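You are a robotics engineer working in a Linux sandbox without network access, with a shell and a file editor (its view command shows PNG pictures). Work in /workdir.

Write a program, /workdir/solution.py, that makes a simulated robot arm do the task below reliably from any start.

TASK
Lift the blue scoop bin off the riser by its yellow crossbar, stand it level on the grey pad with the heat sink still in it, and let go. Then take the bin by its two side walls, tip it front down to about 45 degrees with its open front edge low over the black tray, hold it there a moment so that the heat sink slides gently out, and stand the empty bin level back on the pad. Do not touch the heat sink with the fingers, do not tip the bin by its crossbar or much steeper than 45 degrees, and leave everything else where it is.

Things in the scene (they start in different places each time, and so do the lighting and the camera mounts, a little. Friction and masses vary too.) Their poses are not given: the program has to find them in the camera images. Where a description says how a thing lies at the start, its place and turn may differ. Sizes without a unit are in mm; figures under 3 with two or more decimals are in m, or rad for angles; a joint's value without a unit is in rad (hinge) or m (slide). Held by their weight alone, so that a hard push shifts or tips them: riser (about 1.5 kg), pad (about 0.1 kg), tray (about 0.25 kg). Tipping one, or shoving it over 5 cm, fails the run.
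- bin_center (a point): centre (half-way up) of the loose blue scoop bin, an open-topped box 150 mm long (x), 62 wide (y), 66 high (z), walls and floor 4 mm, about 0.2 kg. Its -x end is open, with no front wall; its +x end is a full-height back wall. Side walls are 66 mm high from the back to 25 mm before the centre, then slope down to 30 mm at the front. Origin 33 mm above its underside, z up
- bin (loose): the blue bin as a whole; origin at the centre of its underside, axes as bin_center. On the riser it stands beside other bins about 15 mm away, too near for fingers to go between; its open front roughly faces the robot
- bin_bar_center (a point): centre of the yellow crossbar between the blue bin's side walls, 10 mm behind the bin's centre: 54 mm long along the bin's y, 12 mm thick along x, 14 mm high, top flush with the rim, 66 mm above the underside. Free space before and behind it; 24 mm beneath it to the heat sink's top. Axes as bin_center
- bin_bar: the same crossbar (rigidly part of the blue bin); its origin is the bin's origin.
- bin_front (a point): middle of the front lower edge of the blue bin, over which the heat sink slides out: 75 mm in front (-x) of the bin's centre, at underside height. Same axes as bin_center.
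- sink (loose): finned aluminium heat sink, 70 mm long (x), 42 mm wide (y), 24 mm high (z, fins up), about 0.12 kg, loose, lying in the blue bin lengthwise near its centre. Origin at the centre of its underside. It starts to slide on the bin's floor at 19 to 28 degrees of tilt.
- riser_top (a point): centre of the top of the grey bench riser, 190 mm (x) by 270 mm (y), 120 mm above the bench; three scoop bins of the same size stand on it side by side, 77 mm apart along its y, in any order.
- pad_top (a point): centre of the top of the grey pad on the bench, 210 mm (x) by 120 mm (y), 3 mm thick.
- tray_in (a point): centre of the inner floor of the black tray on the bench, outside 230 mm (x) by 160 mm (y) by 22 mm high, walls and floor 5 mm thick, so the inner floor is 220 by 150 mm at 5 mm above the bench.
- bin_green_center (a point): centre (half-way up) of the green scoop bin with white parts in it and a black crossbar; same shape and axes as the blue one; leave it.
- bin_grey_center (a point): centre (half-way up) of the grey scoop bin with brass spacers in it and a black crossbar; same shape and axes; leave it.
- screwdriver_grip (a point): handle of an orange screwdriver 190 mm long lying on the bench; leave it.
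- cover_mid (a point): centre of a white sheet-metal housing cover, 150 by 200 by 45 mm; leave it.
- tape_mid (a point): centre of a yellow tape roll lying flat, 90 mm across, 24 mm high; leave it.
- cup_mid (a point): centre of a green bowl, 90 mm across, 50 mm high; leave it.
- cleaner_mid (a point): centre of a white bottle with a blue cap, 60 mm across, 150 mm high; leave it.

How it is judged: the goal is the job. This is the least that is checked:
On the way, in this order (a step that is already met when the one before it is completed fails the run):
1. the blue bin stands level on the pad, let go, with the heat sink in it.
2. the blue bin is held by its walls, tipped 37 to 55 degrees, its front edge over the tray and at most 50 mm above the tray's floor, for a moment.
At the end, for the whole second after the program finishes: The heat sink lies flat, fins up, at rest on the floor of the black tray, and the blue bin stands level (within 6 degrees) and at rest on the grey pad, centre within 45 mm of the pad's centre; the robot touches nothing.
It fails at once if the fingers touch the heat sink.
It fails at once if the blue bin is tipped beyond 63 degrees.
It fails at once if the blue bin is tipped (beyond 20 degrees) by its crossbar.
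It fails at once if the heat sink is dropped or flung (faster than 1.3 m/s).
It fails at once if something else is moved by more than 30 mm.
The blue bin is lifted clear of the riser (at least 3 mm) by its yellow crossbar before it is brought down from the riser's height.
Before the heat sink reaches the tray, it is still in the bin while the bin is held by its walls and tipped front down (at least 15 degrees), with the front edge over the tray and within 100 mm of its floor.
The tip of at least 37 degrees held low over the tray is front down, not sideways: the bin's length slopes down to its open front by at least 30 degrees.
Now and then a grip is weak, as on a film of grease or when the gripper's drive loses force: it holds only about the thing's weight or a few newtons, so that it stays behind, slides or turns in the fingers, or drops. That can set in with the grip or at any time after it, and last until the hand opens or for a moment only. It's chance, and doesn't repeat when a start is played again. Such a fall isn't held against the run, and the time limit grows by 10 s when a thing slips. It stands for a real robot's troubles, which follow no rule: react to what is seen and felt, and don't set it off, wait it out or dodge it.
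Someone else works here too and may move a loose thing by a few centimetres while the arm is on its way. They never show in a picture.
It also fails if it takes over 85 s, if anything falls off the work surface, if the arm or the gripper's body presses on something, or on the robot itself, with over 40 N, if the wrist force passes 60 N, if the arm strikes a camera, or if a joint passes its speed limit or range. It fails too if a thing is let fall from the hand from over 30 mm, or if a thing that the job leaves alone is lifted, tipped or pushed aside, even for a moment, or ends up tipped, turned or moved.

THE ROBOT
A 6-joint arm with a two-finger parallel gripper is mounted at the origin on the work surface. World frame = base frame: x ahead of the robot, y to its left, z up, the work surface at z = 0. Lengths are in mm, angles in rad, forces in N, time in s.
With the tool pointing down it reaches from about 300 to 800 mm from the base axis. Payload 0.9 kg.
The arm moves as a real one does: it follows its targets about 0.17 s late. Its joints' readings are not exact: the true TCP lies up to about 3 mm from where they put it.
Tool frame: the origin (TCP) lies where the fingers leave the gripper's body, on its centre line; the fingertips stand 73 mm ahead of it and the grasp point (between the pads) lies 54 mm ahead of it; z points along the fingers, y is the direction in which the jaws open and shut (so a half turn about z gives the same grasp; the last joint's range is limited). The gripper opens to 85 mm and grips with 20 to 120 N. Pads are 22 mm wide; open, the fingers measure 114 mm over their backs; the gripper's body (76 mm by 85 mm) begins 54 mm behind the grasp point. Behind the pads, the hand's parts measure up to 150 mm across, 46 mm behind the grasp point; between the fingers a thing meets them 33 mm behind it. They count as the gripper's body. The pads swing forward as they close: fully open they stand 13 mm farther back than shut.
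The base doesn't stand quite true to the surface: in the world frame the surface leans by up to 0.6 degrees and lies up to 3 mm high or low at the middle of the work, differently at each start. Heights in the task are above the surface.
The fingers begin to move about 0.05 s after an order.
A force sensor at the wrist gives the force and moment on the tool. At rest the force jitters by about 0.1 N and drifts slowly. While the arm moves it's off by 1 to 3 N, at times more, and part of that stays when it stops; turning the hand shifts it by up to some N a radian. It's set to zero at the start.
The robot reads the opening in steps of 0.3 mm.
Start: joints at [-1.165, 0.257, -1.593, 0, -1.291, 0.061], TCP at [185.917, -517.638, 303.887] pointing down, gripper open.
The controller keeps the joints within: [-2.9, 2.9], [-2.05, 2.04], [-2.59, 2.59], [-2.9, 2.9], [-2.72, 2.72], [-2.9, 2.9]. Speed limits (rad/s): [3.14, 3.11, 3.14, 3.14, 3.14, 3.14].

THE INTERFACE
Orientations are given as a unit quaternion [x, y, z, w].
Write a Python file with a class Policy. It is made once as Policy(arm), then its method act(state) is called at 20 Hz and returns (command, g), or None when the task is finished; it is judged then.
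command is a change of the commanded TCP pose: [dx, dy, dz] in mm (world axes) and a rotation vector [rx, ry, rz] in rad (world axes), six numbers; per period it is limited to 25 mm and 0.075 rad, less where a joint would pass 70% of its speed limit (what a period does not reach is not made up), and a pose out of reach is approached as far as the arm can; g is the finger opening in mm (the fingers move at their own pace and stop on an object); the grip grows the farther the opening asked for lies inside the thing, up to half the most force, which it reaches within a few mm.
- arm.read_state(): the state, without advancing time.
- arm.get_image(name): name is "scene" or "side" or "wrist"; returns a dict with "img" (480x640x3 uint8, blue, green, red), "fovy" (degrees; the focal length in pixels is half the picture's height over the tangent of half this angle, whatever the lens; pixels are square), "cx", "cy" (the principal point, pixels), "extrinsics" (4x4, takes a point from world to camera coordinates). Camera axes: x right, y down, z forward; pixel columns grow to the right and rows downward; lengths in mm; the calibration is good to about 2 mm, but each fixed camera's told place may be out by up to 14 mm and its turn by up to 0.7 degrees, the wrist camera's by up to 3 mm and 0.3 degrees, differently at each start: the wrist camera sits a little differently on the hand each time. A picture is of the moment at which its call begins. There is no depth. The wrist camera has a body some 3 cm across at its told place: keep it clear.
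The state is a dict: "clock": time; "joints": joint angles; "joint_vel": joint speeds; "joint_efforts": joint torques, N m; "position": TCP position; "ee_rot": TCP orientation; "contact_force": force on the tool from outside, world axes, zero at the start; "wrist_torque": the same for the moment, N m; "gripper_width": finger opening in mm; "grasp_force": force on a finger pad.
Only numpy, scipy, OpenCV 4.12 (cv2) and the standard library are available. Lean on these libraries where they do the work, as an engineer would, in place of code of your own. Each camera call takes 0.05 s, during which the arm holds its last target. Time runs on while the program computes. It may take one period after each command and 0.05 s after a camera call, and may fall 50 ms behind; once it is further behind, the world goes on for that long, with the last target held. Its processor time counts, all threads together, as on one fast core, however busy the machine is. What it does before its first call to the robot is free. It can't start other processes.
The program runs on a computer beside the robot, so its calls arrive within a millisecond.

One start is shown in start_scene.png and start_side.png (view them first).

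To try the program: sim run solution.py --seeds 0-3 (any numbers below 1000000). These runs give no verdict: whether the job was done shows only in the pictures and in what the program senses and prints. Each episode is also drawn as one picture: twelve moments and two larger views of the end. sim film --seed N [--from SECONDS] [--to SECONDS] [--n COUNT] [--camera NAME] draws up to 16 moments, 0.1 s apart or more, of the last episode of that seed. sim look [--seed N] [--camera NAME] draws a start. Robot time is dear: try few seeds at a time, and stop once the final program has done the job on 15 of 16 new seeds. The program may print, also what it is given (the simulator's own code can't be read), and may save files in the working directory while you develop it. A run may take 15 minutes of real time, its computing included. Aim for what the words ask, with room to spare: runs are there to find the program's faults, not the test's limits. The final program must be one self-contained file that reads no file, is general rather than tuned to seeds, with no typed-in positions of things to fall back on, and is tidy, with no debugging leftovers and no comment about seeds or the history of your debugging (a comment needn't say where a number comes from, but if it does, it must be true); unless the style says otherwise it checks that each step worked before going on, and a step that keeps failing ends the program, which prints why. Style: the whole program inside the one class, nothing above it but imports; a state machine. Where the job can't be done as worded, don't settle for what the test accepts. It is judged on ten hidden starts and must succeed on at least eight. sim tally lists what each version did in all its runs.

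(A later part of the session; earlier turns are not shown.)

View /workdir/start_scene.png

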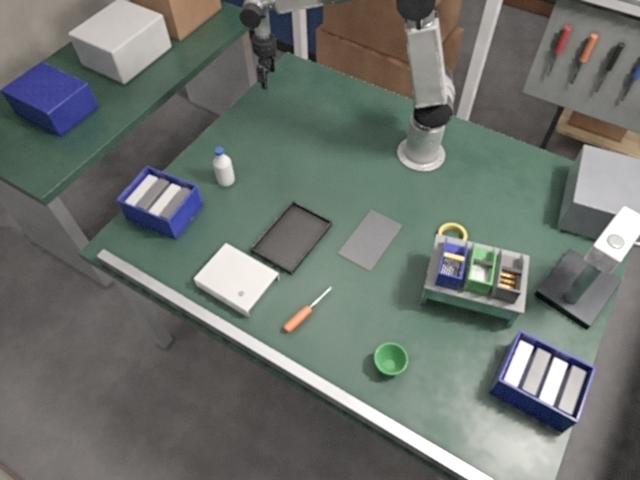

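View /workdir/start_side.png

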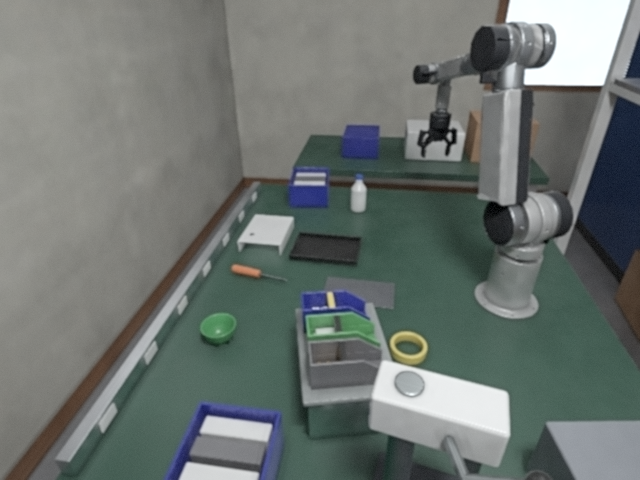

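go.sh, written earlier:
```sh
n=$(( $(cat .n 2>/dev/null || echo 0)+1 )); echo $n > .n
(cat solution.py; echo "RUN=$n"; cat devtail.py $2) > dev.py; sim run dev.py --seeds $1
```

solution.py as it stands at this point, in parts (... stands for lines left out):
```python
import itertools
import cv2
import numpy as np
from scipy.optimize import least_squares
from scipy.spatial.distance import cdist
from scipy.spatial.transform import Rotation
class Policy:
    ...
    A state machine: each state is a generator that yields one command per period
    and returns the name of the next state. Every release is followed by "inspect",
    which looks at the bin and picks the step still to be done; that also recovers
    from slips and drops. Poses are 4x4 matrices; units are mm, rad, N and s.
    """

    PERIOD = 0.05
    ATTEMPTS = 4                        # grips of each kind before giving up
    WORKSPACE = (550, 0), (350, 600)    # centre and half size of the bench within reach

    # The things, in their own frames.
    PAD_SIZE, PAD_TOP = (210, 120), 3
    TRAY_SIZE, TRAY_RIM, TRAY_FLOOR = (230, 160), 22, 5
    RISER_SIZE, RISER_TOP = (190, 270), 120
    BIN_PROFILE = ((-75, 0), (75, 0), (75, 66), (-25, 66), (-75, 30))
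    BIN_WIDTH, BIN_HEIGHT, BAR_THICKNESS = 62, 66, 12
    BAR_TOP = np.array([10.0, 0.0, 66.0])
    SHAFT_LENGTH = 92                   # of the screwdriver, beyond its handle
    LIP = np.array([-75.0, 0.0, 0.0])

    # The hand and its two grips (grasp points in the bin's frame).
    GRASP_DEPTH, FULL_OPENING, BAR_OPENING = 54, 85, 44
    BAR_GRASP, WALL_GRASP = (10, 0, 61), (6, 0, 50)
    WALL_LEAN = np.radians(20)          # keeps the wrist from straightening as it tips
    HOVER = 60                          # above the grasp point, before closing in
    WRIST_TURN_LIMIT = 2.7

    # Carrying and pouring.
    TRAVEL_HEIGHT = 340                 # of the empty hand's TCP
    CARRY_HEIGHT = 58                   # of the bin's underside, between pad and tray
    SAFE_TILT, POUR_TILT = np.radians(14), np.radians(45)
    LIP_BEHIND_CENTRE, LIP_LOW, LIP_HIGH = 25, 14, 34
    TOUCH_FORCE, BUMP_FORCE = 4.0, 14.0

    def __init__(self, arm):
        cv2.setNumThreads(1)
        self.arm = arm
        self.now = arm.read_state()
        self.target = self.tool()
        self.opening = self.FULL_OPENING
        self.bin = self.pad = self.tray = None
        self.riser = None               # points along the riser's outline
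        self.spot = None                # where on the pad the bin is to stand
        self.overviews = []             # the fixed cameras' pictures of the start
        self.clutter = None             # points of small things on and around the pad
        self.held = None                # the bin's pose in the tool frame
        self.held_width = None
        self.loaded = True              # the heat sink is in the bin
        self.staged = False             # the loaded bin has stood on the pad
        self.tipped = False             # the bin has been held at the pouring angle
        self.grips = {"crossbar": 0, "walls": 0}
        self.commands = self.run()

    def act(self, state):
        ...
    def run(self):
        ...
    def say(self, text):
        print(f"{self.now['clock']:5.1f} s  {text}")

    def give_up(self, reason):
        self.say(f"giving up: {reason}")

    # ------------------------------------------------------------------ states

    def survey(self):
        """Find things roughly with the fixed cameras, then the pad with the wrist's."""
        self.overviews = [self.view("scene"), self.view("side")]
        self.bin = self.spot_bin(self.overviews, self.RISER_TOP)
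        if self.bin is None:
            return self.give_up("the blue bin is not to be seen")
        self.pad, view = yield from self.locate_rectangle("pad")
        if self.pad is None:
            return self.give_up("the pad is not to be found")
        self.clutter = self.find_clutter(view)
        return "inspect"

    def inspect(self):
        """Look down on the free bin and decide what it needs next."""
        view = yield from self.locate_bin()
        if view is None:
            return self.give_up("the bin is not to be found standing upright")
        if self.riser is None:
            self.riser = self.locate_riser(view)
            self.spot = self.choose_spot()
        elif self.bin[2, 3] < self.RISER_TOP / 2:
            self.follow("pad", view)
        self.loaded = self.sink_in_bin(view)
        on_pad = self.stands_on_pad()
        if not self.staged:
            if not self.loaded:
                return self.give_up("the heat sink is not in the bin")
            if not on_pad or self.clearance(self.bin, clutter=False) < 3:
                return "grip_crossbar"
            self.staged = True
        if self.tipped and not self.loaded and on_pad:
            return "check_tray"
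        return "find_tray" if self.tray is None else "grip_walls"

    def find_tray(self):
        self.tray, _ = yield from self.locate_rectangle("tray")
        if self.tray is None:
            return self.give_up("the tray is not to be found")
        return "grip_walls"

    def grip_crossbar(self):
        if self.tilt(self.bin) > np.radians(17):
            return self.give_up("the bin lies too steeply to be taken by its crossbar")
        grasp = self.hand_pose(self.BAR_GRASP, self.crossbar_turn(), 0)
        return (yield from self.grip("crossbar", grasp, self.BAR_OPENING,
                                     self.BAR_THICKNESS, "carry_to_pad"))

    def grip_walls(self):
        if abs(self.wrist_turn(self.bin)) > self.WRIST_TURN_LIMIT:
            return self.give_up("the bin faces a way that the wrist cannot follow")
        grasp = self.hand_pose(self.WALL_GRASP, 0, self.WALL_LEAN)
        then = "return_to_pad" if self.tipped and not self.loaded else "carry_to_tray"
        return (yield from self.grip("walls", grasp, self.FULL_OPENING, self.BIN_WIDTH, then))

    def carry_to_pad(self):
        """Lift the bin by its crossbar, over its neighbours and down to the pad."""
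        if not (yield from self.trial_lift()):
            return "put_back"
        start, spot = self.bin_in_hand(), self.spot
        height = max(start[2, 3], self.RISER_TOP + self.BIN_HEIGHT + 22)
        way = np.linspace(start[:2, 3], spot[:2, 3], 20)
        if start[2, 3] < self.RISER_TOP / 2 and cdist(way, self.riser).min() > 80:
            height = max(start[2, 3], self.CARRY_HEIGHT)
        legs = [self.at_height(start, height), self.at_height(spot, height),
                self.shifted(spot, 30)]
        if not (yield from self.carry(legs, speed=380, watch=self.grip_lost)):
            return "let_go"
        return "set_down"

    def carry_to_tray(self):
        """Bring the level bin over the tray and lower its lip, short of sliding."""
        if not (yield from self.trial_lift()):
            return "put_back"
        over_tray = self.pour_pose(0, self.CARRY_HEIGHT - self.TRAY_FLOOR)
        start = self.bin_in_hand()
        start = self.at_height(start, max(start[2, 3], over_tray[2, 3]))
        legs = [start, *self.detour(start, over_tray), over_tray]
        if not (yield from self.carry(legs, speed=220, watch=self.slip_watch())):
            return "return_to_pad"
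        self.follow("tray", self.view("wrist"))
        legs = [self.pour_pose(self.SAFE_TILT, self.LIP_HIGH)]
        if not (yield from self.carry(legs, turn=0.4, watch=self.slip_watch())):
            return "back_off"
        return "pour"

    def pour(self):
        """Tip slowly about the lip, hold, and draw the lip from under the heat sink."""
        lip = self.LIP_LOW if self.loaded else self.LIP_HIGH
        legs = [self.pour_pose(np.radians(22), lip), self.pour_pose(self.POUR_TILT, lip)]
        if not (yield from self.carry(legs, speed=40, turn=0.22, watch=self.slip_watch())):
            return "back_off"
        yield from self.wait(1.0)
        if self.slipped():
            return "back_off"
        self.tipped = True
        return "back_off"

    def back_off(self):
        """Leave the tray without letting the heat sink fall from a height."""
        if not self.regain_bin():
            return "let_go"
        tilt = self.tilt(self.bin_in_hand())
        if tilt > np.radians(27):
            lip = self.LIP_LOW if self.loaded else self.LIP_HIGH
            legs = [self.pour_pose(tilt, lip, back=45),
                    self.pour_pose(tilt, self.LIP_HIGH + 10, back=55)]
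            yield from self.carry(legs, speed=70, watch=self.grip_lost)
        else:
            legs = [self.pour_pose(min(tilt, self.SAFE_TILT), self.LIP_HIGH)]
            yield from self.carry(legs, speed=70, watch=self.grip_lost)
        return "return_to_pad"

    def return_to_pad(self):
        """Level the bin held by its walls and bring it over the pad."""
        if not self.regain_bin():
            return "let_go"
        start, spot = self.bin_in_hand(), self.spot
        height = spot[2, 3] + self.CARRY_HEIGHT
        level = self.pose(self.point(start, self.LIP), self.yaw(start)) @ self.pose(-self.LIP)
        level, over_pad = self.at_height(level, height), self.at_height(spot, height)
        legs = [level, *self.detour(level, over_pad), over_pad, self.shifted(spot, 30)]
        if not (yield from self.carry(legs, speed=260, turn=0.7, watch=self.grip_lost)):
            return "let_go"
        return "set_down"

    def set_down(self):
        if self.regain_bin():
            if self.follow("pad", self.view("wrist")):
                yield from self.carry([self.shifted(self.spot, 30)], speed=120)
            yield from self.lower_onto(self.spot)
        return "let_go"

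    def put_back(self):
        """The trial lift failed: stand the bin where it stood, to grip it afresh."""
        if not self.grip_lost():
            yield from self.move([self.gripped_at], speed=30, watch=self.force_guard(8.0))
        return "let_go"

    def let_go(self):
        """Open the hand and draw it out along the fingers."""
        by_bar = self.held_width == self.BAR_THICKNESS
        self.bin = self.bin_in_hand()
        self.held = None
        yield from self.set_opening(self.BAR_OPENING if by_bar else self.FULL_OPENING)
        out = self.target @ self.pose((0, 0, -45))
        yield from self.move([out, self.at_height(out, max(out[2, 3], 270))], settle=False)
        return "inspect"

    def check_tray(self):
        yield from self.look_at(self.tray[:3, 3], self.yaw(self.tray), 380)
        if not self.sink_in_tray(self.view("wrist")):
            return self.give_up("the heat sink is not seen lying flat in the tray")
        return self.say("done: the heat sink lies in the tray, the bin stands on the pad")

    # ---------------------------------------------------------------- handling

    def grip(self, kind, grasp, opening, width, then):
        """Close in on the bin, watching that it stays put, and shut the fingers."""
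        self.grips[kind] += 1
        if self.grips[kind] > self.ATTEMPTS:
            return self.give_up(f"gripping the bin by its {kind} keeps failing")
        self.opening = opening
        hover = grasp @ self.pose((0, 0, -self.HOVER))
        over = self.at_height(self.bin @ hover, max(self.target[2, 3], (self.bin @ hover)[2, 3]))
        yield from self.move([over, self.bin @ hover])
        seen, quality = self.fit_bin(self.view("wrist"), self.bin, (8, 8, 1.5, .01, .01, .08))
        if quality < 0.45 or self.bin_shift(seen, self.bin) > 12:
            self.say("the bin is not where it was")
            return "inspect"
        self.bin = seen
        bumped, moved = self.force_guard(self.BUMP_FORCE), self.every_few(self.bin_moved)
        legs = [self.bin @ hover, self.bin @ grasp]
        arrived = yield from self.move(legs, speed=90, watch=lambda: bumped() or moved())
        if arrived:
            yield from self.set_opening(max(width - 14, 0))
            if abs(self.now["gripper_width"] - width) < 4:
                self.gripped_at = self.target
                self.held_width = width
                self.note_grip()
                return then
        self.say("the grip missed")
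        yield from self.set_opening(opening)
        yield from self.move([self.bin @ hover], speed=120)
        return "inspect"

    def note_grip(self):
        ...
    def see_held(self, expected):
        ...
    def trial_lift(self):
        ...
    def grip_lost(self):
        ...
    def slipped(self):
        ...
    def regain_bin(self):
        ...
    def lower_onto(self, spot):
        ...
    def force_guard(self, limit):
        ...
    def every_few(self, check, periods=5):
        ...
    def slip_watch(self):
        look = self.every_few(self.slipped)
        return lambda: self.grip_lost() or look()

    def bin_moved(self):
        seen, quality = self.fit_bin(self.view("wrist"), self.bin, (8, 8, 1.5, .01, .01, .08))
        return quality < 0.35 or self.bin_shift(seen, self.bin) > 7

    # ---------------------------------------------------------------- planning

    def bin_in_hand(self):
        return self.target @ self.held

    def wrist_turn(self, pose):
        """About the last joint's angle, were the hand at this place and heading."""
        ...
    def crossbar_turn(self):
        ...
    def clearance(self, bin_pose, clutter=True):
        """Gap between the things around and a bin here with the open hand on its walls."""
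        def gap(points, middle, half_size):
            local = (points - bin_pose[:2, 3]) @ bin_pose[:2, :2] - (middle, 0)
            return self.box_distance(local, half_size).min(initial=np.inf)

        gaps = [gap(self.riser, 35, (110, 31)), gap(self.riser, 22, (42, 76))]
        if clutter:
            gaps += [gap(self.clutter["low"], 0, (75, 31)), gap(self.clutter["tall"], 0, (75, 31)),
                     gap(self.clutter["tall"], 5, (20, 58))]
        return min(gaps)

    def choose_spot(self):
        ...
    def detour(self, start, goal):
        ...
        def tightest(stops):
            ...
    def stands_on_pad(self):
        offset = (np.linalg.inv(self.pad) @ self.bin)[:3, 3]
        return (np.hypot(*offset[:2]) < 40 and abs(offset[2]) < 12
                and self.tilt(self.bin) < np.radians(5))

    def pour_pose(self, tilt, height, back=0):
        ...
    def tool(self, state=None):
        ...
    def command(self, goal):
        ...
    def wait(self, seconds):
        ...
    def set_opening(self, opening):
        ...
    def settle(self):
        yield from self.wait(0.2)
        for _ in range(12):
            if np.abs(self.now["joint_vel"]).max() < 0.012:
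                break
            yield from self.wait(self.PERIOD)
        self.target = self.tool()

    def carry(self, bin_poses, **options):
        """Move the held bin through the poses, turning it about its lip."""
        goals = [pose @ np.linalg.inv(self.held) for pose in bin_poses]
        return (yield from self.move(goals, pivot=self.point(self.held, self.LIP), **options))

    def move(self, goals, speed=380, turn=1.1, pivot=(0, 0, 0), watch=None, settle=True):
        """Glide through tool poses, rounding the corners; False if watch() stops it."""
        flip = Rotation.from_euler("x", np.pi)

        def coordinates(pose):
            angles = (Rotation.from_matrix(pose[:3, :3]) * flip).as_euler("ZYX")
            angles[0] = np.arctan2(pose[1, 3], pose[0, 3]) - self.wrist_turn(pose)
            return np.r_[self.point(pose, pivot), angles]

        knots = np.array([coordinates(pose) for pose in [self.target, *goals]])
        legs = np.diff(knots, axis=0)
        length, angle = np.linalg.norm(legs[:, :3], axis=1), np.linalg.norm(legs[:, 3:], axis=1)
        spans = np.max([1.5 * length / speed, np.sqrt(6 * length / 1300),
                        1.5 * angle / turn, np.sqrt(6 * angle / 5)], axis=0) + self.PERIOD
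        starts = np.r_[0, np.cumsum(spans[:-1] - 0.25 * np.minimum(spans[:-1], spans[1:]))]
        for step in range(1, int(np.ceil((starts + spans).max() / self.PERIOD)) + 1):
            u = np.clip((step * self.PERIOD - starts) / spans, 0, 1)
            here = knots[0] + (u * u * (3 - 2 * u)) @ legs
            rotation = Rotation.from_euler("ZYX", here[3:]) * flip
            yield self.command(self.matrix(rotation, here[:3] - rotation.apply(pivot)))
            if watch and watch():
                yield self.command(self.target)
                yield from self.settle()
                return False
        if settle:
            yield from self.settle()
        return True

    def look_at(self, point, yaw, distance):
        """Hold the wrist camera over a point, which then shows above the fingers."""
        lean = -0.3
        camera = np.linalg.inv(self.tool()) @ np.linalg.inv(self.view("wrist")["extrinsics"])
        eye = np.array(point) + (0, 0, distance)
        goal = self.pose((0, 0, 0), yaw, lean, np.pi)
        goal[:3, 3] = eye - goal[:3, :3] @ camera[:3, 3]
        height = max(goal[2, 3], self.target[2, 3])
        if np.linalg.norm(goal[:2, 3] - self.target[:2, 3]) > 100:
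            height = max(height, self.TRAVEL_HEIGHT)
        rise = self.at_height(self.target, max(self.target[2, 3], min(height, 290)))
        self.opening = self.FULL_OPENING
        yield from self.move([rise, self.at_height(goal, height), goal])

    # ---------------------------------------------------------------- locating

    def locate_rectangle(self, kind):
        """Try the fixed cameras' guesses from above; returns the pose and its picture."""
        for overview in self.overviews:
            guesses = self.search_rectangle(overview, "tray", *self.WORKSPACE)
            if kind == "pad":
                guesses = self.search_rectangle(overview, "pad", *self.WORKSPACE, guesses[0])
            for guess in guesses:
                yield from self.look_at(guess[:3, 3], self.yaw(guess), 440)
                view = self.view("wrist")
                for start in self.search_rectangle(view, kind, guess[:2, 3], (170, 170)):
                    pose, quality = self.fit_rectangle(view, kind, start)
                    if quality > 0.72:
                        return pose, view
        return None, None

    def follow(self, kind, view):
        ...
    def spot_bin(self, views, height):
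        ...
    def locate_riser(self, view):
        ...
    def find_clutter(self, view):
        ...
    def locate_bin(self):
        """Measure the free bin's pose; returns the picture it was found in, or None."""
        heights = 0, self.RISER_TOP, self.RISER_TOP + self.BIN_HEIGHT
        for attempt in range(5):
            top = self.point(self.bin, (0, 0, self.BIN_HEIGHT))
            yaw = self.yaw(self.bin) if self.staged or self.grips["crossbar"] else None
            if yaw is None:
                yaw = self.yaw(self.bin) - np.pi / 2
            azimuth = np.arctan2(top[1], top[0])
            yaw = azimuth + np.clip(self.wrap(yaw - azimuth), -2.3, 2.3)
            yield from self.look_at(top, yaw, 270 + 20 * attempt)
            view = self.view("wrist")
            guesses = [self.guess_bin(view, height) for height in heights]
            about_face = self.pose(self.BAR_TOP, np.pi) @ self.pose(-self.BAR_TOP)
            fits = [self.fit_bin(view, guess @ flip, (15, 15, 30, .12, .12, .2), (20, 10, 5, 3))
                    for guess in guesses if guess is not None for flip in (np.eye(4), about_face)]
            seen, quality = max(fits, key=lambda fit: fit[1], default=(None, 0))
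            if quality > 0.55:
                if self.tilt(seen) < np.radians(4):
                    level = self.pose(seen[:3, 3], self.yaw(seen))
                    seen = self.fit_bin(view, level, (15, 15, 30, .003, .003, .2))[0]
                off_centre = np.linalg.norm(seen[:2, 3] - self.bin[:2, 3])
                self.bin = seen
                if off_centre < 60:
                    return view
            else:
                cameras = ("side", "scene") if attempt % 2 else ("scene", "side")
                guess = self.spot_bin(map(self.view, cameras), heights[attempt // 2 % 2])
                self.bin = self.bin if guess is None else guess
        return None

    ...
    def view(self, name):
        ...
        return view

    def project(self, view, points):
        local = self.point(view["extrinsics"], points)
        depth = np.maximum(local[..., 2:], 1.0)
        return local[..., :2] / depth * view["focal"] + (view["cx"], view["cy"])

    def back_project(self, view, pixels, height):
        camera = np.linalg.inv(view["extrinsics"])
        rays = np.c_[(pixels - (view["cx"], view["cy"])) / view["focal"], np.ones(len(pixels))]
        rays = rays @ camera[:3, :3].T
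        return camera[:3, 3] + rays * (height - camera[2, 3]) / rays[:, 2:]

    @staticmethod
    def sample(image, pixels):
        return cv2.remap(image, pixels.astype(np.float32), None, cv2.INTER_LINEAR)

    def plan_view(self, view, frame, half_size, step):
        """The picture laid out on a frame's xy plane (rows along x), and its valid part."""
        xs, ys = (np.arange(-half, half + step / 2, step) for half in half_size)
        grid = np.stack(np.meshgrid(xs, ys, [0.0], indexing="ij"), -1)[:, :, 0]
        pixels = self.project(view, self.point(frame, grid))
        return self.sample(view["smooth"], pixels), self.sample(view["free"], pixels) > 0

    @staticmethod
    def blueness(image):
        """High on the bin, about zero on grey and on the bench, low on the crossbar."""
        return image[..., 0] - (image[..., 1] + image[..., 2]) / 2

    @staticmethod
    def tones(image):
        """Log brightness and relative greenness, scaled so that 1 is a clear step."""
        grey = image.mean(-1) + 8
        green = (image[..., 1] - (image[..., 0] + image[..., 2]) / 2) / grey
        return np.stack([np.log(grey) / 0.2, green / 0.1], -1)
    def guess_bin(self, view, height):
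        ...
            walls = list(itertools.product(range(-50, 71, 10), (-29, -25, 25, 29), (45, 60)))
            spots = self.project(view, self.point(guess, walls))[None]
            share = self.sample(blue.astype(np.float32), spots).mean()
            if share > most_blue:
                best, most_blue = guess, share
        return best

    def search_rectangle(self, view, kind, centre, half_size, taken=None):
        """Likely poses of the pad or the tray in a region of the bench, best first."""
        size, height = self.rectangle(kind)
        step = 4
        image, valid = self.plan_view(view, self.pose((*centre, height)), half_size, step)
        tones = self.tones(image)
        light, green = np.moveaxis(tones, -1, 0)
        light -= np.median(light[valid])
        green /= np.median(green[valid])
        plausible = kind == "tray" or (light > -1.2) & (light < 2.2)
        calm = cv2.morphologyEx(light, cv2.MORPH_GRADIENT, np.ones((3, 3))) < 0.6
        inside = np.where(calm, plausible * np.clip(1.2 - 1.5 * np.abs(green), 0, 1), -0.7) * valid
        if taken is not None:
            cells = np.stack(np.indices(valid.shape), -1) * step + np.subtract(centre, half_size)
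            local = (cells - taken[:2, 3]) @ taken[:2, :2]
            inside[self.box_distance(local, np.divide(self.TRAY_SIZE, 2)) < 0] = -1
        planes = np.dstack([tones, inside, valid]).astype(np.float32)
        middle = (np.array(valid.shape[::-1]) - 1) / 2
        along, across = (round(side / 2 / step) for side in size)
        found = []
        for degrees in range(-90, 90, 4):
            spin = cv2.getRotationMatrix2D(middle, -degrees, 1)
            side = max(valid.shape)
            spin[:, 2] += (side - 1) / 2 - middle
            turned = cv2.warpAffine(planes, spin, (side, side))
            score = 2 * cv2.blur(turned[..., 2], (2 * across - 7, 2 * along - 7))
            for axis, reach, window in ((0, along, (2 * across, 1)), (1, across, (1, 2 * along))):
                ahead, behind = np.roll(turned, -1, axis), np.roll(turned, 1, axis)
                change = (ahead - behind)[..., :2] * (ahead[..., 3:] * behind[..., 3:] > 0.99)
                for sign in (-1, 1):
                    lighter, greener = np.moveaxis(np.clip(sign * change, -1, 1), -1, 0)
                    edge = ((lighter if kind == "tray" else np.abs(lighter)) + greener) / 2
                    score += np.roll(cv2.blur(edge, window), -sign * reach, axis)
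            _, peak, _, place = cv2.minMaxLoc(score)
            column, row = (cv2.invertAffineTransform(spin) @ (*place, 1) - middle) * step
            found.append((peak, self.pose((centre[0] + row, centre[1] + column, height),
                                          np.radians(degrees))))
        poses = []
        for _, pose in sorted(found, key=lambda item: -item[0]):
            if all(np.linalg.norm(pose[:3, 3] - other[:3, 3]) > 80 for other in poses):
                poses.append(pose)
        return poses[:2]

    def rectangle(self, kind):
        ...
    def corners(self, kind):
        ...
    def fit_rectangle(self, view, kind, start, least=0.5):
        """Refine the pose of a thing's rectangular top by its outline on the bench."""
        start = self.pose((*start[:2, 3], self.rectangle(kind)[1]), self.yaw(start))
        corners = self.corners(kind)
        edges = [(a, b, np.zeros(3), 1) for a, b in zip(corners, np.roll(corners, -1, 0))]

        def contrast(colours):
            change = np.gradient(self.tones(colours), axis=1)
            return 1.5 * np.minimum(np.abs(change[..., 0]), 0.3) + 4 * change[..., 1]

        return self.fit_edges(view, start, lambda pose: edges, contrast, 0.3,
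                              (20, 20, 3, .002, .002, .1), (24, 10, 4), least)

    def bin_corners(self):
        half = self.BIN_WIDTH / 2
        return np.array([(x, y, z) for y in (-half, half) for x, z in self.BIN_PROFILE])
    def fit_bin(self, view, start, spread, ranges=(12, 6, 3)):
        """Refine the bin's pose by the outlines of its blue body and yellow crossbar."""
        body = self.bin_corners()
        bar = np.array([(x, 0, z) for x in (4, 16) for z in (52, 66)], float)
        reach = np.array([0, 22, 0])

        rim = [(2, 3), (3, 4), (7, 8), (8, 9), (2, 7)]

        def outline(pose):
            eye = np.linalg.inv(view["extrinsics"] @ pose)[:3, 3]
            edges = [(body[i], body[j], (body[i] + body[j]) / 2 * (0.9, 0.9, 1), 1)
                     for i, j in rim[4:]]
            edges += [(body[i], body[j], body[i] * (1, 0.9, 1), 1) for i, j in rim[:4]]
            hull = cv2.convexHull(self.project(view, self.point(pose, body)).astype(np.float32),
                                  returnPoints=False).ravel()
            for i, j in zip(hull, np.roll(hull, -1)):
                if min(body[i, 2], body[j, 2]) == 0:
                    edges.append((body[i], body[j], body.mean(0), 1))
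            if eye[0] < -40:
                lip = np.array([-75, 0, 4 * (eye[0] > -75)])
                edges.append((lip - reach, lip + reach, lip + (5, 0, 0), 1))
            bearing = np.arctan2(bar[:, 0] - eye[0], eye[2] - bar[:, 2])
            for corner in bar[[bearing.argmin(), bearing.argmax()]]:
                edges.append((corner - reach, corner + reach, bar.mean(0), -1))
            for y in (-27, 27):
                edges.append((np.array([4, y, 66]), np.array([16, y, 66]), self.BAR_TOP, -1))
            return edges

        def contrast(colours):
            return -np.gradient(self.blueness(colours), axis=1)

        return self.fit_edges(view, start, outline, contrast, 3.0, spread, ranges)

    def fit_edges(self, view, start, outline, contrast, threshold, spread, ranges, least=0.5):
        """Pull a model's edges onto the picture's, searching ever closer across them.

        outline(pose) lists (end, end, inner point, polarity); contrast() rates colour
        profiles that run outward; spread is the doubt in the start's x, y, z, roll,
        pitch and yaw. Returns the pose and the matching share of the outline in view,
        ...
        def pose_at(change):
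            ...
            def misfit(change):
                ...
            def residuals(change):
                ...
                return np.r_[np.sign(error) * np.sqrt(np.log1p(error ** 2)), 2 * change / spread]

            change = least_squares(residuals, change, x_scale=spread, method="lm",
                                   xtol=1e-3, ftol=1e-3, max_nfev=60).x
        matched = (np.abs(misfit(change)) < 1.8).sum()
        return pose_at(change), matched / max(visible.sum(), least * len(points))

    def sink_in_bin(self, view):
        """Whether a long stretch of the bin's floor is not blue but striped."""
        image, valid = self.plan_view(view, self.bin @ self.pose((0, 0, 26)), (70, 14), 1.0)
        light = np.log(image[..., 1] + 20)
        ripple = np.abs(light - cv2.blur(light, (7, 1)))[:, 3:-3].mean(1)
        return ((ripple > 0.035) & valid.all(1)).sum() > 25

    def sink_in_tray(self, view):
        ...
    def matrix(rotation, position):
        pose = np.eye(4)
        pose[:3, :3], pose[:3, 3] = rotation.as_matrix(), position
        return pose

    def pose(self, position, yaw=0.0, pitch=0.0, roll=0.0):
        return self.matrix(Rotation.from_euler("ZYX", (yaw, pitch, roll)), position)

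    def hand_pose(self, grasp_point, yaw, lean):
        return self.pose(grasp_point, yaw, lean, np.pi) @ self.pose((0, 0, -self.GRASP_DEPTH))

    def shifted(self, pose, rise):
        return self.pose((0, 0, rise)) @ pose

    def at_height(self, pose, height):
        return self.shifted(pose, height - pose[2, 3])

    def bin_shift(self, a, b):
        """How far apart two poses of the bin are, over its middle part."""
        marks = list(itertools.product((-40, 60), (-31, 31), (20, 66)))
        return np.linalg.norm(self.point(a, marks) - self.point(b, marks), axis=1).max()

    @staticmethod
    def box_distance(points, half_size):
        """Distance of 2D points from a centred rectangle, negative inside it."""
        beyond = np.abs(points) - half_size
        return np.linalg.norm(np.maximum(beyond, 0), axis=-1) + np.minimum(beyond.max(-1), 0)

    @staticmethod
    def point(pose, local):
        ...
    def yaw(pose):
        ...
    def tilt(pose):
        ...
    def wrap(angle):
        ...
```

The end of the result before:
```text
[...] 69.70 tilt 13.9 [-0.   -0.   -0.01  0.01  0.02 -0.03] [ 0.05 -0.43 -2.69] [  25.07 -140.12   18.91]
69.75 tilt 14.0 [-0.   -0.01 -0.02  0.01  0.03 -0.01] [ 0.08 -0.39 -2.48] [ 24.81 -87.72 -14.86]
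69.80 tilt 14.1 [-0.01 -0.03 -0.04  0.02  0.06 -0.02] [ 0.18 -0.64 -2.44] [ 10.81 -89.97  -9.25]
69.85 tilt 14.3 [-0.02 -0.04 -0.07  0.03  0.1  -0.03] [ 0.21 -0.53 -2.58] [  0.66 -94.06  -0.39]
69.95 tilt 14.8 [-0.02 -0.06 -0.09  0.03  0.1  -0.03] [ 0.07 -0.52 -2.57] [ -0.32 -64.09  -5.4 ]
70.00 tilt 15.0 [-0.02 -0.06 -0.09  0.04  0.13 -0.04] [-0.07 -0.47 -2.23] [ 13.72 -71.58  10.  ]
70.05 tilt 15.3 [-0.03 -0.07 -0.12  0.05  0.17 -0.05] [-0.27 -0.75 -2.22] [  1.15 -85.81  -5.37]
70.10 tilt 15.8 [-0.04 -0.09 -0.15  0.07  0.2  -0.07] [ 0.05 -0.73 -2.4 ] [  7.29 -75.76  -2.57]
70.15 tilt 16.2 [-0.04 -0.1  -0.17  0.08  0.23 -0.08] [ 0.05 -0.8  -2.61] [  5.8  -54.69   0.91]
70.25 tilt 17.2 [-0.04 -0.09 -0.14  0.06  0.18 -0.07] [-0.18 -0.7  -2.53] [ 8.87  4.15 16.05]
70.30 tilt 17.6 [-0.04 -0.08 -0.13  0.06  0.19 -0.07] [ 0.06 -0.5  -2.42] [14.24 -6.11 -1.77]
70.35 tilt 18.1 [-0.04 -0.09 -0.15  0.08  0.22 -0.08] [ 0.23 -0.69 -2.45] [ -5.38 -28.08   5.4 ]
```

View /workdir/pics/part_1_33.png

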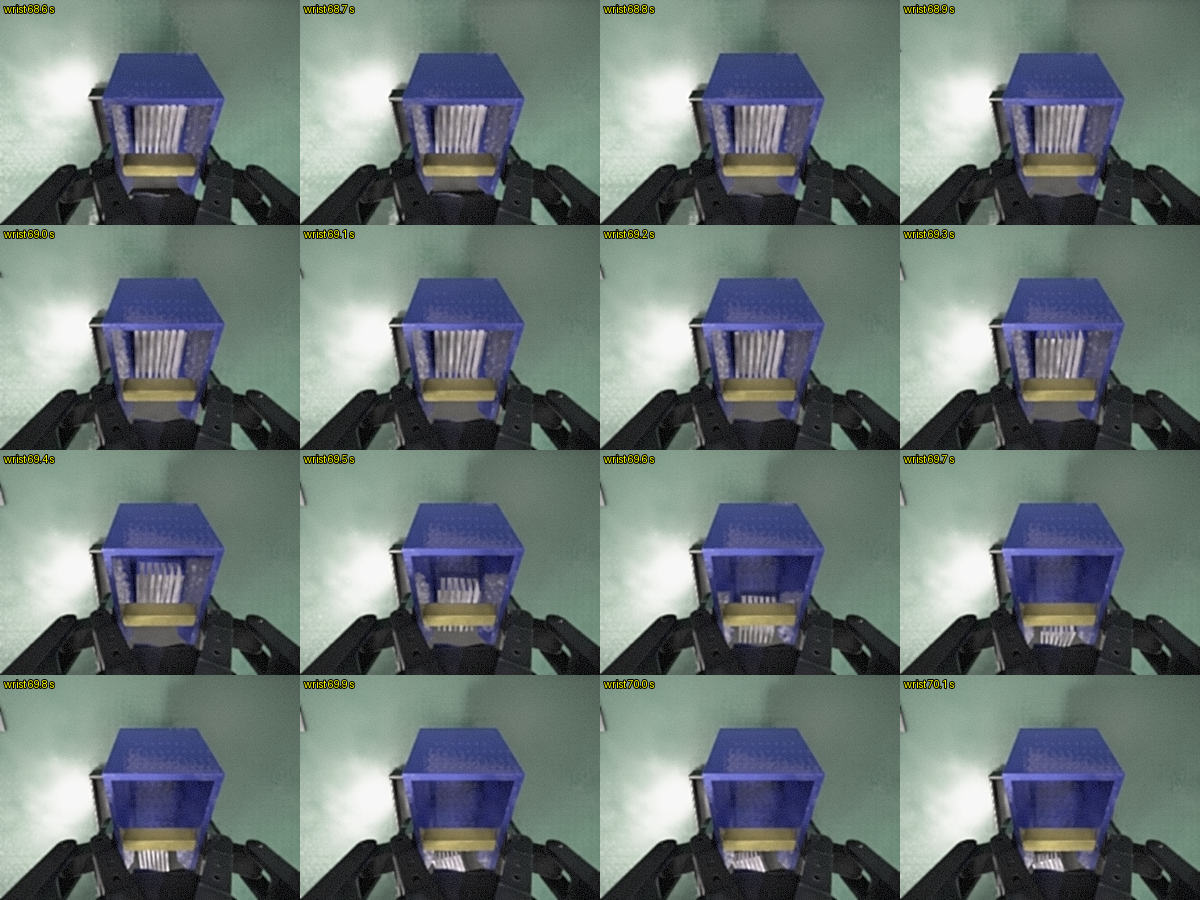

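```bash
cd /workdir; cat > e.py <<'E'
exec(open('ed1.py').read())
between('    # Carrying and pouring.','    def __init__','''    # Carrying and pouring.
    TRAVEL_HEIGHT = 340                 # of the empty hand's TCP
    CARRY_HEIGHT = 58                   # of the bin's underside, between pad and tray
    GENTLE = 900                        # mm/s^2, at which the heat sink stays in place
    POUR_TILT, POUR_TIME = np.radians(45), 2.7
    LOW_TILT = np.radians(20)           # by this tilt the lip has come all the way down
    LIP_BEHIND_CENTRE = 25              # of the tray
    LIP_LOW, LIP_HIGH = 14, 36          # above the tray's floor; high clears the heat sink
    TOUCH_FORCE, BUMP_FORCE, FIRM_GRIP = 4.0, 12.0, 30.0

''')
rep("ATTEMPTS = 4 ","ATTEMPTS = 5 ")
between('    def survey(self):','    def inspect','''    def survey(self):
        """Find things roughly with the fixed cameras, then tray and pad from above."""
        overviews = [self.view("scene"), self.view("side")]
        self.bin = self.spot_bin(overviews, self.RISER_TOP)
        if self.bin is None:
            return self.give_up("the blue bin is not to be seen")
        self.tray, _ = yield from self.locate_rectangle("tray", overviews)
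        if self.tray is None:
            return self.give_up("the tray is not to be found")
        self.pad, view = yield from self.locate_rectangle("pad", overviews)
        if self.pad is None:
            return self.give_up("the pad is not to be found")
        self.clutter = self.find_clutter(view)
        return "inspect"

''')
rep("        self.overviews = []             # the fixed cameras' pictures of the start\n","")
between('        return "find_tray" if','    def grip_crossbar','        return "grip_walls"\n\n')
rep("self.sink_in_bin(view)\n","self.sink_in_bin(view, self.bin)\n")
rep("def sink_in_bin(self, view):","def sink_in_bin(self, view, bin_pose):")
rep("self.plan_view(view, self.bin @ self.pose((0, 0, 26))","self.plan_view(view, bin_pose @ self.pose((0, 0, 26))")
between('    def locate_rectangle(','                yield from self.look_at(guess','''    def locate_rectangle(self, kind, overviews):
        """Try the fixed cameras' guesses from above; returns the pose and its picture."""
        for overview in overviews:
            for guess in self.search_rectangle(overview, kind, *self.WORKSPACE):
''')
rep(", half_size, taken=None):",", half_size):")
rep("if taken is not None:","if self.tray is not None:")
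rep("(cells - taken[:2, 3]) @ taken[:2, :2]","(cells - self.tray[:2, 3]) @ self.tray[:2, :2]")
between('    def carry_to_tray(self):','    def check_tray','''    def carry_to_tray(self):
        """Bring the level bin over the tray, first to where the tray shows behind it."""
        if not (yield from self.trial_lift()):
            return "put_back"
        height = self.CARRY_HEIGHT - self.TRAY_FLOOR
        start, lookout = self.bin_in_hand(), self.pour_pose(0, height, back=-85)
        start = self.at_height(start, max(start[2, 3], lookout[2, 3]))
        if not (yield from self.carry([start, *self.detour(start, lookout), lookout], speed=300)):
            return "let_go"
        self.follow("tray", self.view("wrist"))
        yield from self.carry([self.pour_pose(0, height)])
        return "return_to_pad" if self.slipped() or self.grip_weak() else "pour"

    def pour(self):
        """Tip about the lip in one even sweep, lowering the lip early on, and hold."""
        high = self.CARRY_HEIGHT - self.TRAY_FLOOR
        low = self.LIP_LOW if self.loaded else self.LIP_HIGH
        unheld = np.linalg.inv(self.held)

        def path(time):
            tilt = self.POUR_TILT * self.ease(time / self.POUR_TIME)
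            return self.pour_pose(tilt, high + (low - high) * self.ease(tilt / self.LOW_TILT)) @ unheld

        slipped = self.every_few(self.slipped)
        if (yield from self.track(path, self.POUR_TIME, lambda: self.grip_lost() or slipped())):
            yield from self.wait(0.6)
            self.tipped = not self.slipped() or self.tipped
            yield from self.wait(0.5)
        return "back_off"

    def back_off(self):
        """Draw the lip from under the heat sink, unless that still lies inside."""
        if not self.regain_bin():
            return "let_go"
        tilt = self.tilt(self.bin_in_hand())
        if not self.sink_in_bin(self.view("wrist"), self.bin_in_hand()):
            lip = self.LIP_LOW if self.loaded and tilt > np.radians(35) else self.LIP_HIGH
            yield from self.carry([self.pour_pose(tilt, lip, back=45),
                                   self.pour_pose(tilt, self.LIP_HIGH + 8, back=55)], speed=80)
        return "return_to_pad"

    def return_to_pad(self):
        """Level the bin held by its walls and bring it over the pad."""
        if not self.regain_bin():
            return "let_go"
        start = self.bin_in_hand()
        height = self.spot[2, 3] + self.CARRY_HEIGHT
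        level = self.pose(self.point(start, self.LIP), self.yaw(start)) @ self.pose(-self.LIP)
        level, over_pad = self.at_height(level, height), self.at_height(self.spot, height)
        legs = [level, *self.detour(level, over_pad), over_pad, self.shifted(self.spot, 30)]
        return "set_down" if (yield from self.carry(legs, speed=300, turn=0.8)) else "let_go"

    def set_down(self):
        """Stand the bin on the pad, going by how it now sits in the hand."""
        if self.regain_bin():
            self.follow("pad", self.view("wrist"))
            legs = [self.shifted(self.spot, 30), self.shifted(self.spot, 9)]
            if (yield from self.carry(legs, speed=100)):
                yield from self.lower(19)
        return "let_go"

    def put_back(self):
        """The trial lift failed: stand the bin where it stood and grip it afresh."""
        if self.regain_bin():
            yield from self.lower(min(self.bin_in_hand()[2, 3] - self.bin[2, 3], 12) + 2)
        self.held = None
        yield from self.set_opening(self.GRIPS[self.grip_kind]["opening"])
        return f"grip_{self.grip_kind}"

    def let_go(self):
        """Open the hand and draw it out along the fingers."""
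        self.bin = self.bin_in_hand()
        self.bin[2, 3] = min(self.bin[2, 3], self.RISER_TOP)
        self.held = None
        yield from self.set_opening(self.GRIPS[self.grip_kind]["opening"])
        out = self.target @ self.pose((0, 0, -45))
        yield from self.move([out, self.at_height(out, max(out[2, 3], 270))], settle=False)
        return "inspect"

''')
between('    # The hand and its two','    HOVER','''    # The hand and its two grips; grasp points are in the bin's frame. The hand leans
    # back on the walls, which keeps the wrist from straightening as the bin tips.
    GRASP_DEPTH, FULL_OPENING = 54, 85
    GRIPS = {"crossbar": {"point": (10, 0, 61), "lean": 0, "width": 12, "opening": 44},
             "walls": {"point": (6, 0, 50), "lean": np.radians(20), "width": 62, "opening": 85}}
''')
rep("BIN_WIDTH, BIN_HEIGHT, BAR_THICKNESS = 62, 66, 12","BIN_WIDTH, BIN_HEIGHT = 62, 66")
rep('''        self.held_width = None
''','''        self.held_seen = None           # the same as the wrist camera saw it
        self.grip_kind = None
''')
rep('self.grips = {"crossbar": 0, "walls": 0}','self.attempts = dict.fromkeys(self.GRIPS, 0)')
between('        grasp = self.hand_pose(self.BAR_GRASP','    def grip_walls','        return (yield from self.grip("crossbar", self.crossbar_turn(), "carry_to_pad"))\n\n')
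rep('''        grasp = self.hand_pose(self.WALL_GRASP, 0, self.WALL_LEAN)
''','')
rep('self.grip("walls", grasp, self.FULL_OPENING, self.BIN_WIDTH, then)','self.grip("walls", 0, then)')
rep('''        if not (yield from self.carry(legs, speed=380, watch=self.grip_lost)):
            return "let_go"
        return "set_down"
''','''        return "set_down" if (yield from self.carry(legs)) else "let_go"
''')
between('    def grip(self,','    # ---------------------------------------------------------------- planning','''    def grip(self, kind, turn, then):
        """Close in on the bin, watching that it stays put, and shut the fingers."""
        self.attempts[kind] += 1
        if self.attempts[kind] > self.ATTEMPTS:
            return self.give_up(f"gripping the bin by its {kind} keeps failing")
        grip = self.GRIPS[kind]
        grasp = (self.pose(grip["point"], turn, grip["lean"], np.pi)
                 @ self.pose((0, 0, -self.GRASP_DEPTH)))
        hover = grasp @ self.pose((0, 0, -self.HOVER))
        self.grip_kind, self.opening = kind, grip["opening"]
        goal = self.bin @ hover
        yield from self.move([self.at_height(goal, max(goal[2, 3], self.target[2, 3] - 80)), goal])
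        seen = self.see_standing(12)
        if seen is None:
            return "inspect"
        self.bin = seen
        bumped = self.force_guard(self.BUMP_FORCE)
        moved = self.every_few(lambda: self.see_standing(7) is None)
        if (yield from self.move([self.bin @ hover, self.bin @ grasp], speed=90,
                                 watch=lambda: bumped() or moved())):
            yield from self.set_opening(max(grip["width"] - 14, 0))
            if abs(self.now["gripper_width"] - grip["width"]) < 4:
                self.held = np.linalg.inv(self.tool()) @ self.bin
                self.held[1, 3] -= self.point(self.held, grip["point"])[1]  # the jaws centre it
                self.held_seen = self.see_held(self.held)[0]
                return then
        self.say("the grip missed")
        yield from self.set_opening(grip["opening"])
        yield from self.move([self.bin @ hover], speed=120)
        return "inspect"

    def see_standing(self, tolerance):
        """The free bin's pose as seen now, or None if it is not where it was."""
        seen, quality = self.fit_bin(self.view("wrist"), self.bin, (8, 8, 2, .01, .01, .08))
        if quality > 0.4 and self.bin_shift(seen, self.bin) < tolerance:
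            return seen
        return self.say("the bin is not where it was")

    def see_held(self, expected):
        view = self.view("wrist")
        seen, quality = self.fit_bin(view, view["tool"] @ expected, (6, 6, 6, .08, .08, .08))
        return np.linalg.inv(view["tool"]) @ seen, quality

    def trial_lift(self):
        """Raise the bin a little and check that it came along, firmly held."""
        yield from self.carry([self.shifted(self.bin_in_hand(), 12)], speed=60)
        return not (self.slipped() or self.grip_weak())

    def grip_lost(self):
        return self.now["gripper_width"] < self.GRIPS[self.grip_kind]["width"] - 6

    def grip_weak(self):
        weak = self.now["grasp_force"] < self.FIRM_GRIP
        if weak:
            self.say("the grip is weak")
        return weak

    def slipped(self):
        if self.grip_lost():
            self.say("the bin has left the fingers")
            return True
        seen, quality = self.see_held(self.held_seen)
        if quality > 0.33 and self.bin_shift(seen, self.held_seen) < 5:
            return False
        self.say("the bin has slipped in the fingers")
        return True

    def regain_bin(self):
        """Bring the bin's pose in the hand up to date; False if it is not held."""
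        if not self.slipped():
            return True
        if self.grip_lost():
            return False
        view = self.view("wrist")
        pivot = view["tool"] @ self.pose((0, 0, self.GRASP_DEPTH))
        on_pivot = self.pose((0, 0, -self.GRASP_DEPTH)) @ self.held_seen
        starts = [self.shifted(pivot @ self.pose((0, 0, 0), 0, swing) @ on_pivot, -drop)
                  for swing in np.radians([0, -12, 12, -25, 25, -40, 40]) for drop in (0, 10, 20)]
        fits = [self.fit_bin(view, start, (10, 10, 10, .15, .15, .15)) for start in starts]
        seen, quality = max(fits, key=lambda fit: fit[1])
        if quality > 0.45:
            self.held = self.held_seen = np.linalg.inv(view["tool"]) @ seen
        return True

    def lower(self, depth):
        """Creep down until the wrist feels the surface, then ease off."""
        step = 0.6
        touched = self.force_guard(self.TOUCH_FORCE)
        for _ in range(int(depth / step)):
            if touched() or self.grip_lost():
                break
            yield self.command(self.shifted(self.target, -step))
        if touched():
            lag = self.tool()[2, 3] - self.target[2, 3]
            yield self.command(self.shifted(self.target, 0.7 * lag))
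        yield from self.wait(0.15)

    def force_guard(self, limit):
        rest = np.array(self.now["contact_force"])
        return lambda: np.linalg.norm(self.now["contact_force"] - rest) > limit

    @staticmethod
    def every_few(check, periods=5):
        """Thin out a check that needs a picture, since each one halts the motion."""
        calls = itertools.count(1)
        return lambda: next(calls) % periods == 0 and check()

''')
between('    def carry(self,','    def look_at','''    def carry(self, bin_poses, **options):
        """Move the held bin gently through the poses; False if it falls out."""
        goals = [pose @ np.linalg.inv(self.held) for pose in bin_poses]
        return (yield from self.move(goals, pivot=self.point(self.held, self.LIP),
                                     acceleration=self.GENTLE, watch=self.grip_lost, **options))

    def move(self, goals, speed=400, turn=1.2, acceleration=1600, pivot=(0, 0, 0),
             watch=None, settle=True):
        """Glide through tool poses, rounding the corners; False if watch() stops it."""
        flip = Rotation.from_euler("x", np.pi)

        def coordinates(pose):
            angles = (Rotation.from_matrix(pose[:3, :3]) * flip).as_euler("ZYX")
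            angles[0] = np.arctan2(pose[1, 3], pose[0, 3]) - self.wrist_turn(pose)
            return np.r_[self.point(pose, pivot), angles]

        knots = np.array([coordinates(pose) for pose in [self.target, *goals]])
        legs = np.diff(knots, axis=0)
        length, angle = np.linalg.norm(legs[:, :3], axis=1), np.linalg.norm(legs[:, 3:], axis=1)
        spans = np.max([1.5 * length / speed, np.sqrt(6 * length / acceleration),
                        1.5 * angle / turn, np.sqrt(6 * angle / 5)], axis=0) + 0.01
        starts = np.r_[0, np.cumsum(spans[:-1] - 0.25 * np.minimum(spans[:-1], spans[1:]))]

        def path(time):
            here = knots[0] + self.ease((time - starts) / spans) @ legs
            rotation = Rotation.from_euler("ZYX", here[3:]) * flip
            return self.matrix(rotation, here[:3] - rotation.apply(pivot))

        return (yield from self.track(path, (starts + spans).max(), watch, settle))

    def track(self, path, duration, watch, settle=True):
        """Follow path(time); if watch() objects, call the arm back to where it is."""
        for step in range(1, int(np.ceil(duration / self.PERIOD)) + 1):
            yield self.command(path(step * self.PERIOD))
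            if watch and watch():
                yield self.command(self.tool())
                yield from self.settle()
                return False
        if settle:
            yield from self.settle()
        return True

''')
between('    def hand_pose(','    def shifted','''    @staticmethod
    def ease(progress):
        progress = np.clip(progress, 0, 1)
        return progress ** 2 * (3 - 2 * progress)

''')
rep('''            yaw = self.yaw(self.bin) if self.staged or self.grips["crossbar"] else None
            if yaw is None:
                yaw = self.yaw(self.bin) - np.pi / 2
''','''            on_riser = self.bin[2, 3] > self.RISER_TOP / 2
            yaw = self.yaw(self.bin) - on_riser * np.pi / 2     # turned for the next grip
''')
rep("off_centre = np.linalg.norm(seen[:2, 3] - self.bin[:2, 3])","off_centre = np.linalg.norm(seen[:3, 3] - self.bin[:3, 3])")
rep('''        corners = self.corners(kind)
        edges = [(a, b, np.zeros(3), 1) for a, b in zip(corners, np.roll(corners, -1, 0))]
''','''        corners = self.corners(kind)
        if kind == "tray":
            corners = np.vstack([corners, corners - (0, 0, self.TRAY_RIM)])

        def outline(pose):
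            return [(corners[i], corners[j], np.zeros(3), 1)
                    for i, j in self.silhouette(view, self.point(pose, corners))]
''')
rep("lambda pose: edges, contrast","outline, contrast")
rep('''            hull = cv2.convexHull(self.project(view, self.point(pose, body)).astype(np.float32),
                                  returnPoints=False).ravel()
            for i, j in zip(hull, np.roll(hull, -1)):
''','''            for i, j in self.silhouette(view, self.point(pose, body)):
''')
rep('''    def back_project(''','''    def silhouette(self, view, points):
        """Index pairs of the sides of the points' convex hull in the picture."""
        pixels = self.project(view, points).astype(np.float32)
        hull = cv2.convexHull(pixels, returnPoints=False).ravel()
        return zip(hull, np.roll(hull, -1))

    def back_project(''')
rep("np.hypot(*offset[:2]) < 40","np.hypot(*offset[:2]) < 41")
open('solution.py','w').write(s)
E
python3 e.py; bash go.sh 11,18,26,36
```

```text
seed 11: ran (45.89 s, 1.09 s of it while the program computed)
  peaks (forces smoothed over 0.04 s; joint_speed as a share of its limit): {'wrist_N': 22.39, 'joint_speed': 0.57}
  printed:
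      0.0 s  survey
      4.3 s  inspect
       pad [485.1 -81.8   0.5 -21.9  -0.    0. ] spot [0. 0. 0. 0. 0. 0.] clear 76
      6.5 s  grip_crossbar   bin [432.9 312.7 115.3  10.5   0.   -0. ]
      9.8 s  carry_to_pad
     13.8 s  set_down
     15.8 s  let_go
     17.2 s  inspect
     19.9 s  grip_walls   bin [482.1 -84.    0.3 -22.    0.    0. ]
     23.3 s  carry_to_tray
     27.5 s  pour
     32.2 s  back_off
     33.9 s  return_to_pad
     37.3 s  set_down
     39.2 s  let_go
     40.6 s  inspect
     42.2 s  check_tray   bin [486.9 -82.6   0.1 -21.9   0.    0. ]
     44.5 s  done: the heat sink lies in the tray, the bin stands on the pad
    rec r_325751_3
seed 18: ran (47.58 s, 1.23 s of it while the program computed)
  peaks (forces smoothed over 0.04 s; joint_speed as a share of its limit): {'wrist_N': 13.86, 'joint_speed': 0.48}; upsets: ['pad was moved 35 mm at 14.3 s']
  printed:
      0.0 s  survey
      4.4 s  inspect
       pad [646.6  88.8   8.5  41.1  -0.   -0. ] spot [0. 0. 0. 0. 0. 0.] clear 16
      8.1 s  grip_crossbar   bin [492.8 204.9 124.  -18.3  -0.    0. ]
     11.5 s  carry_to_pad
     15.2 s  set_down
     15.2 s  the pad has been moved
       pad [676.7 107.5   8.5  41.2  -0.   -0. ] spot [-6. -0.  0. -0.  0.  0.] clear 21
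     17.6 s  let_go
     18.9 s  inspect
     21.5 s  grip_walls   bin [672.7 100.3   9.9  41.    0.   -0. ]
     25.0 s  carry_to_tray
     29.2 s  pour
     33.9 s  back_off
     35.5 s  return_to_pad
     38.8 s  set_down
     40.8 s  let_go
     42.2 s  inspect
     43.7 s  check_tray   bin [671.8 102.3   9.8  41.3   0.   -0. ]
     46.1 s  done: the heat sink lies in the tray, the bin stands on the pad
    rec r_325751_3
seed 26: ran (46.73 s, 1.18 s of it while the program computed)
  peaks (forces smoothed over 0.04 s; joint_speed as a share of its limit): {'wrist_N': 19.78, 'joint_speed': 0.68}
  printed:
      0.0 s  survey
      4.4 s  inspect
       pad [637.8 -37.7   2.4  -2.3  -0.   -0. ] spot [-30. -18.  -0. -16.   0.   0.] clear 16
      7.1 s  grip_crossbar   bin [578.3 216.1 117.9 -10.9  -0.    0. ]
     10.4 s  carry_to_pad
     14.2 s  set_down
     16.1 s  let_go
     17.5 s  inspect
     20.2 s  grip_walls   bin [604.5 -54.5   2.6 -18.6   0.   -0. ]
     23.6 s  carry_to_tray
     28.0 s  pour
     32.7 s  back_off
     34.3 s  return_to_pad
     37.9 s  set_down
     40.0 s  let_go
     41.4 s  inspect
     43.0 s  check_tray   bin [607.1 -52.    2.8 -18.4   0.    0. ]
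     45.3 s  done: the heat sink lies in the tray, the bin stands on the pad
    rec r_325751_3
seed 36: ran (46.93 s, 1.43 s of it while the program computed)
  peaks (forces smoothed over 0.04 s; joint_speed as a share of its limit): {'wrist_N': 16.6, 'joint_speed': 0.68}
  printed:
      0.0 s  survey
      4.4 s  inspect
       pad [595.9  33.9   3.5  20.4   0.    0. ] spot [-30. -12.   0.  -0.   0.   0.] clear 10
      7.7 s  grip_crossbar   bin [453.6 164.5 119.7 -26.5   0.   -0. ]
     11.0 s  carry_to_pad
     14.7 s  set_down
     16.6 s  let_go
     18.0 s  inspect
     20.7 s  grip_walls   bin [573.3  13.    4.7  20.2   0.   -0. ]
     24.1 s  carry_to_tray
     28.2 s  pour
     32.8 s  back_off
     34.5 s  return_to_pad
     37.9 s  set_down
     37.9 s  the pad has been moved
       pad [573.5  25.5   3.5  20.4   0.   -0. ] spot [-12. -24.   0.   0.   0.  -0.] clear 16
     40.3 s  let_go
     41.7 s  inspect
     43.3 s  the pad has been moved
       pad [594.9  32.7   3.5  20.4   0.    0. ] spot [-30. -18.   0.   0.   0.   0.] clear 12
     43.3 s  check_tray   bin [572.5  -1.6   5.   20.4   0.    0. ]
     45.5 s  done: the heat sink lies in the tray, the bin stands on the pad
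    rec r_325751_3
seed 11 drawn, picture: /workdir/pics/film_10_11.png
seed 18 drawn, picture: /workdir/pics/film_10_18.png
seed 26 drawn, picture: /workdir/pics/film_10_26.png
seed 36 drawn, picture: /workdir/pics/film_10_36.png
4 run
```

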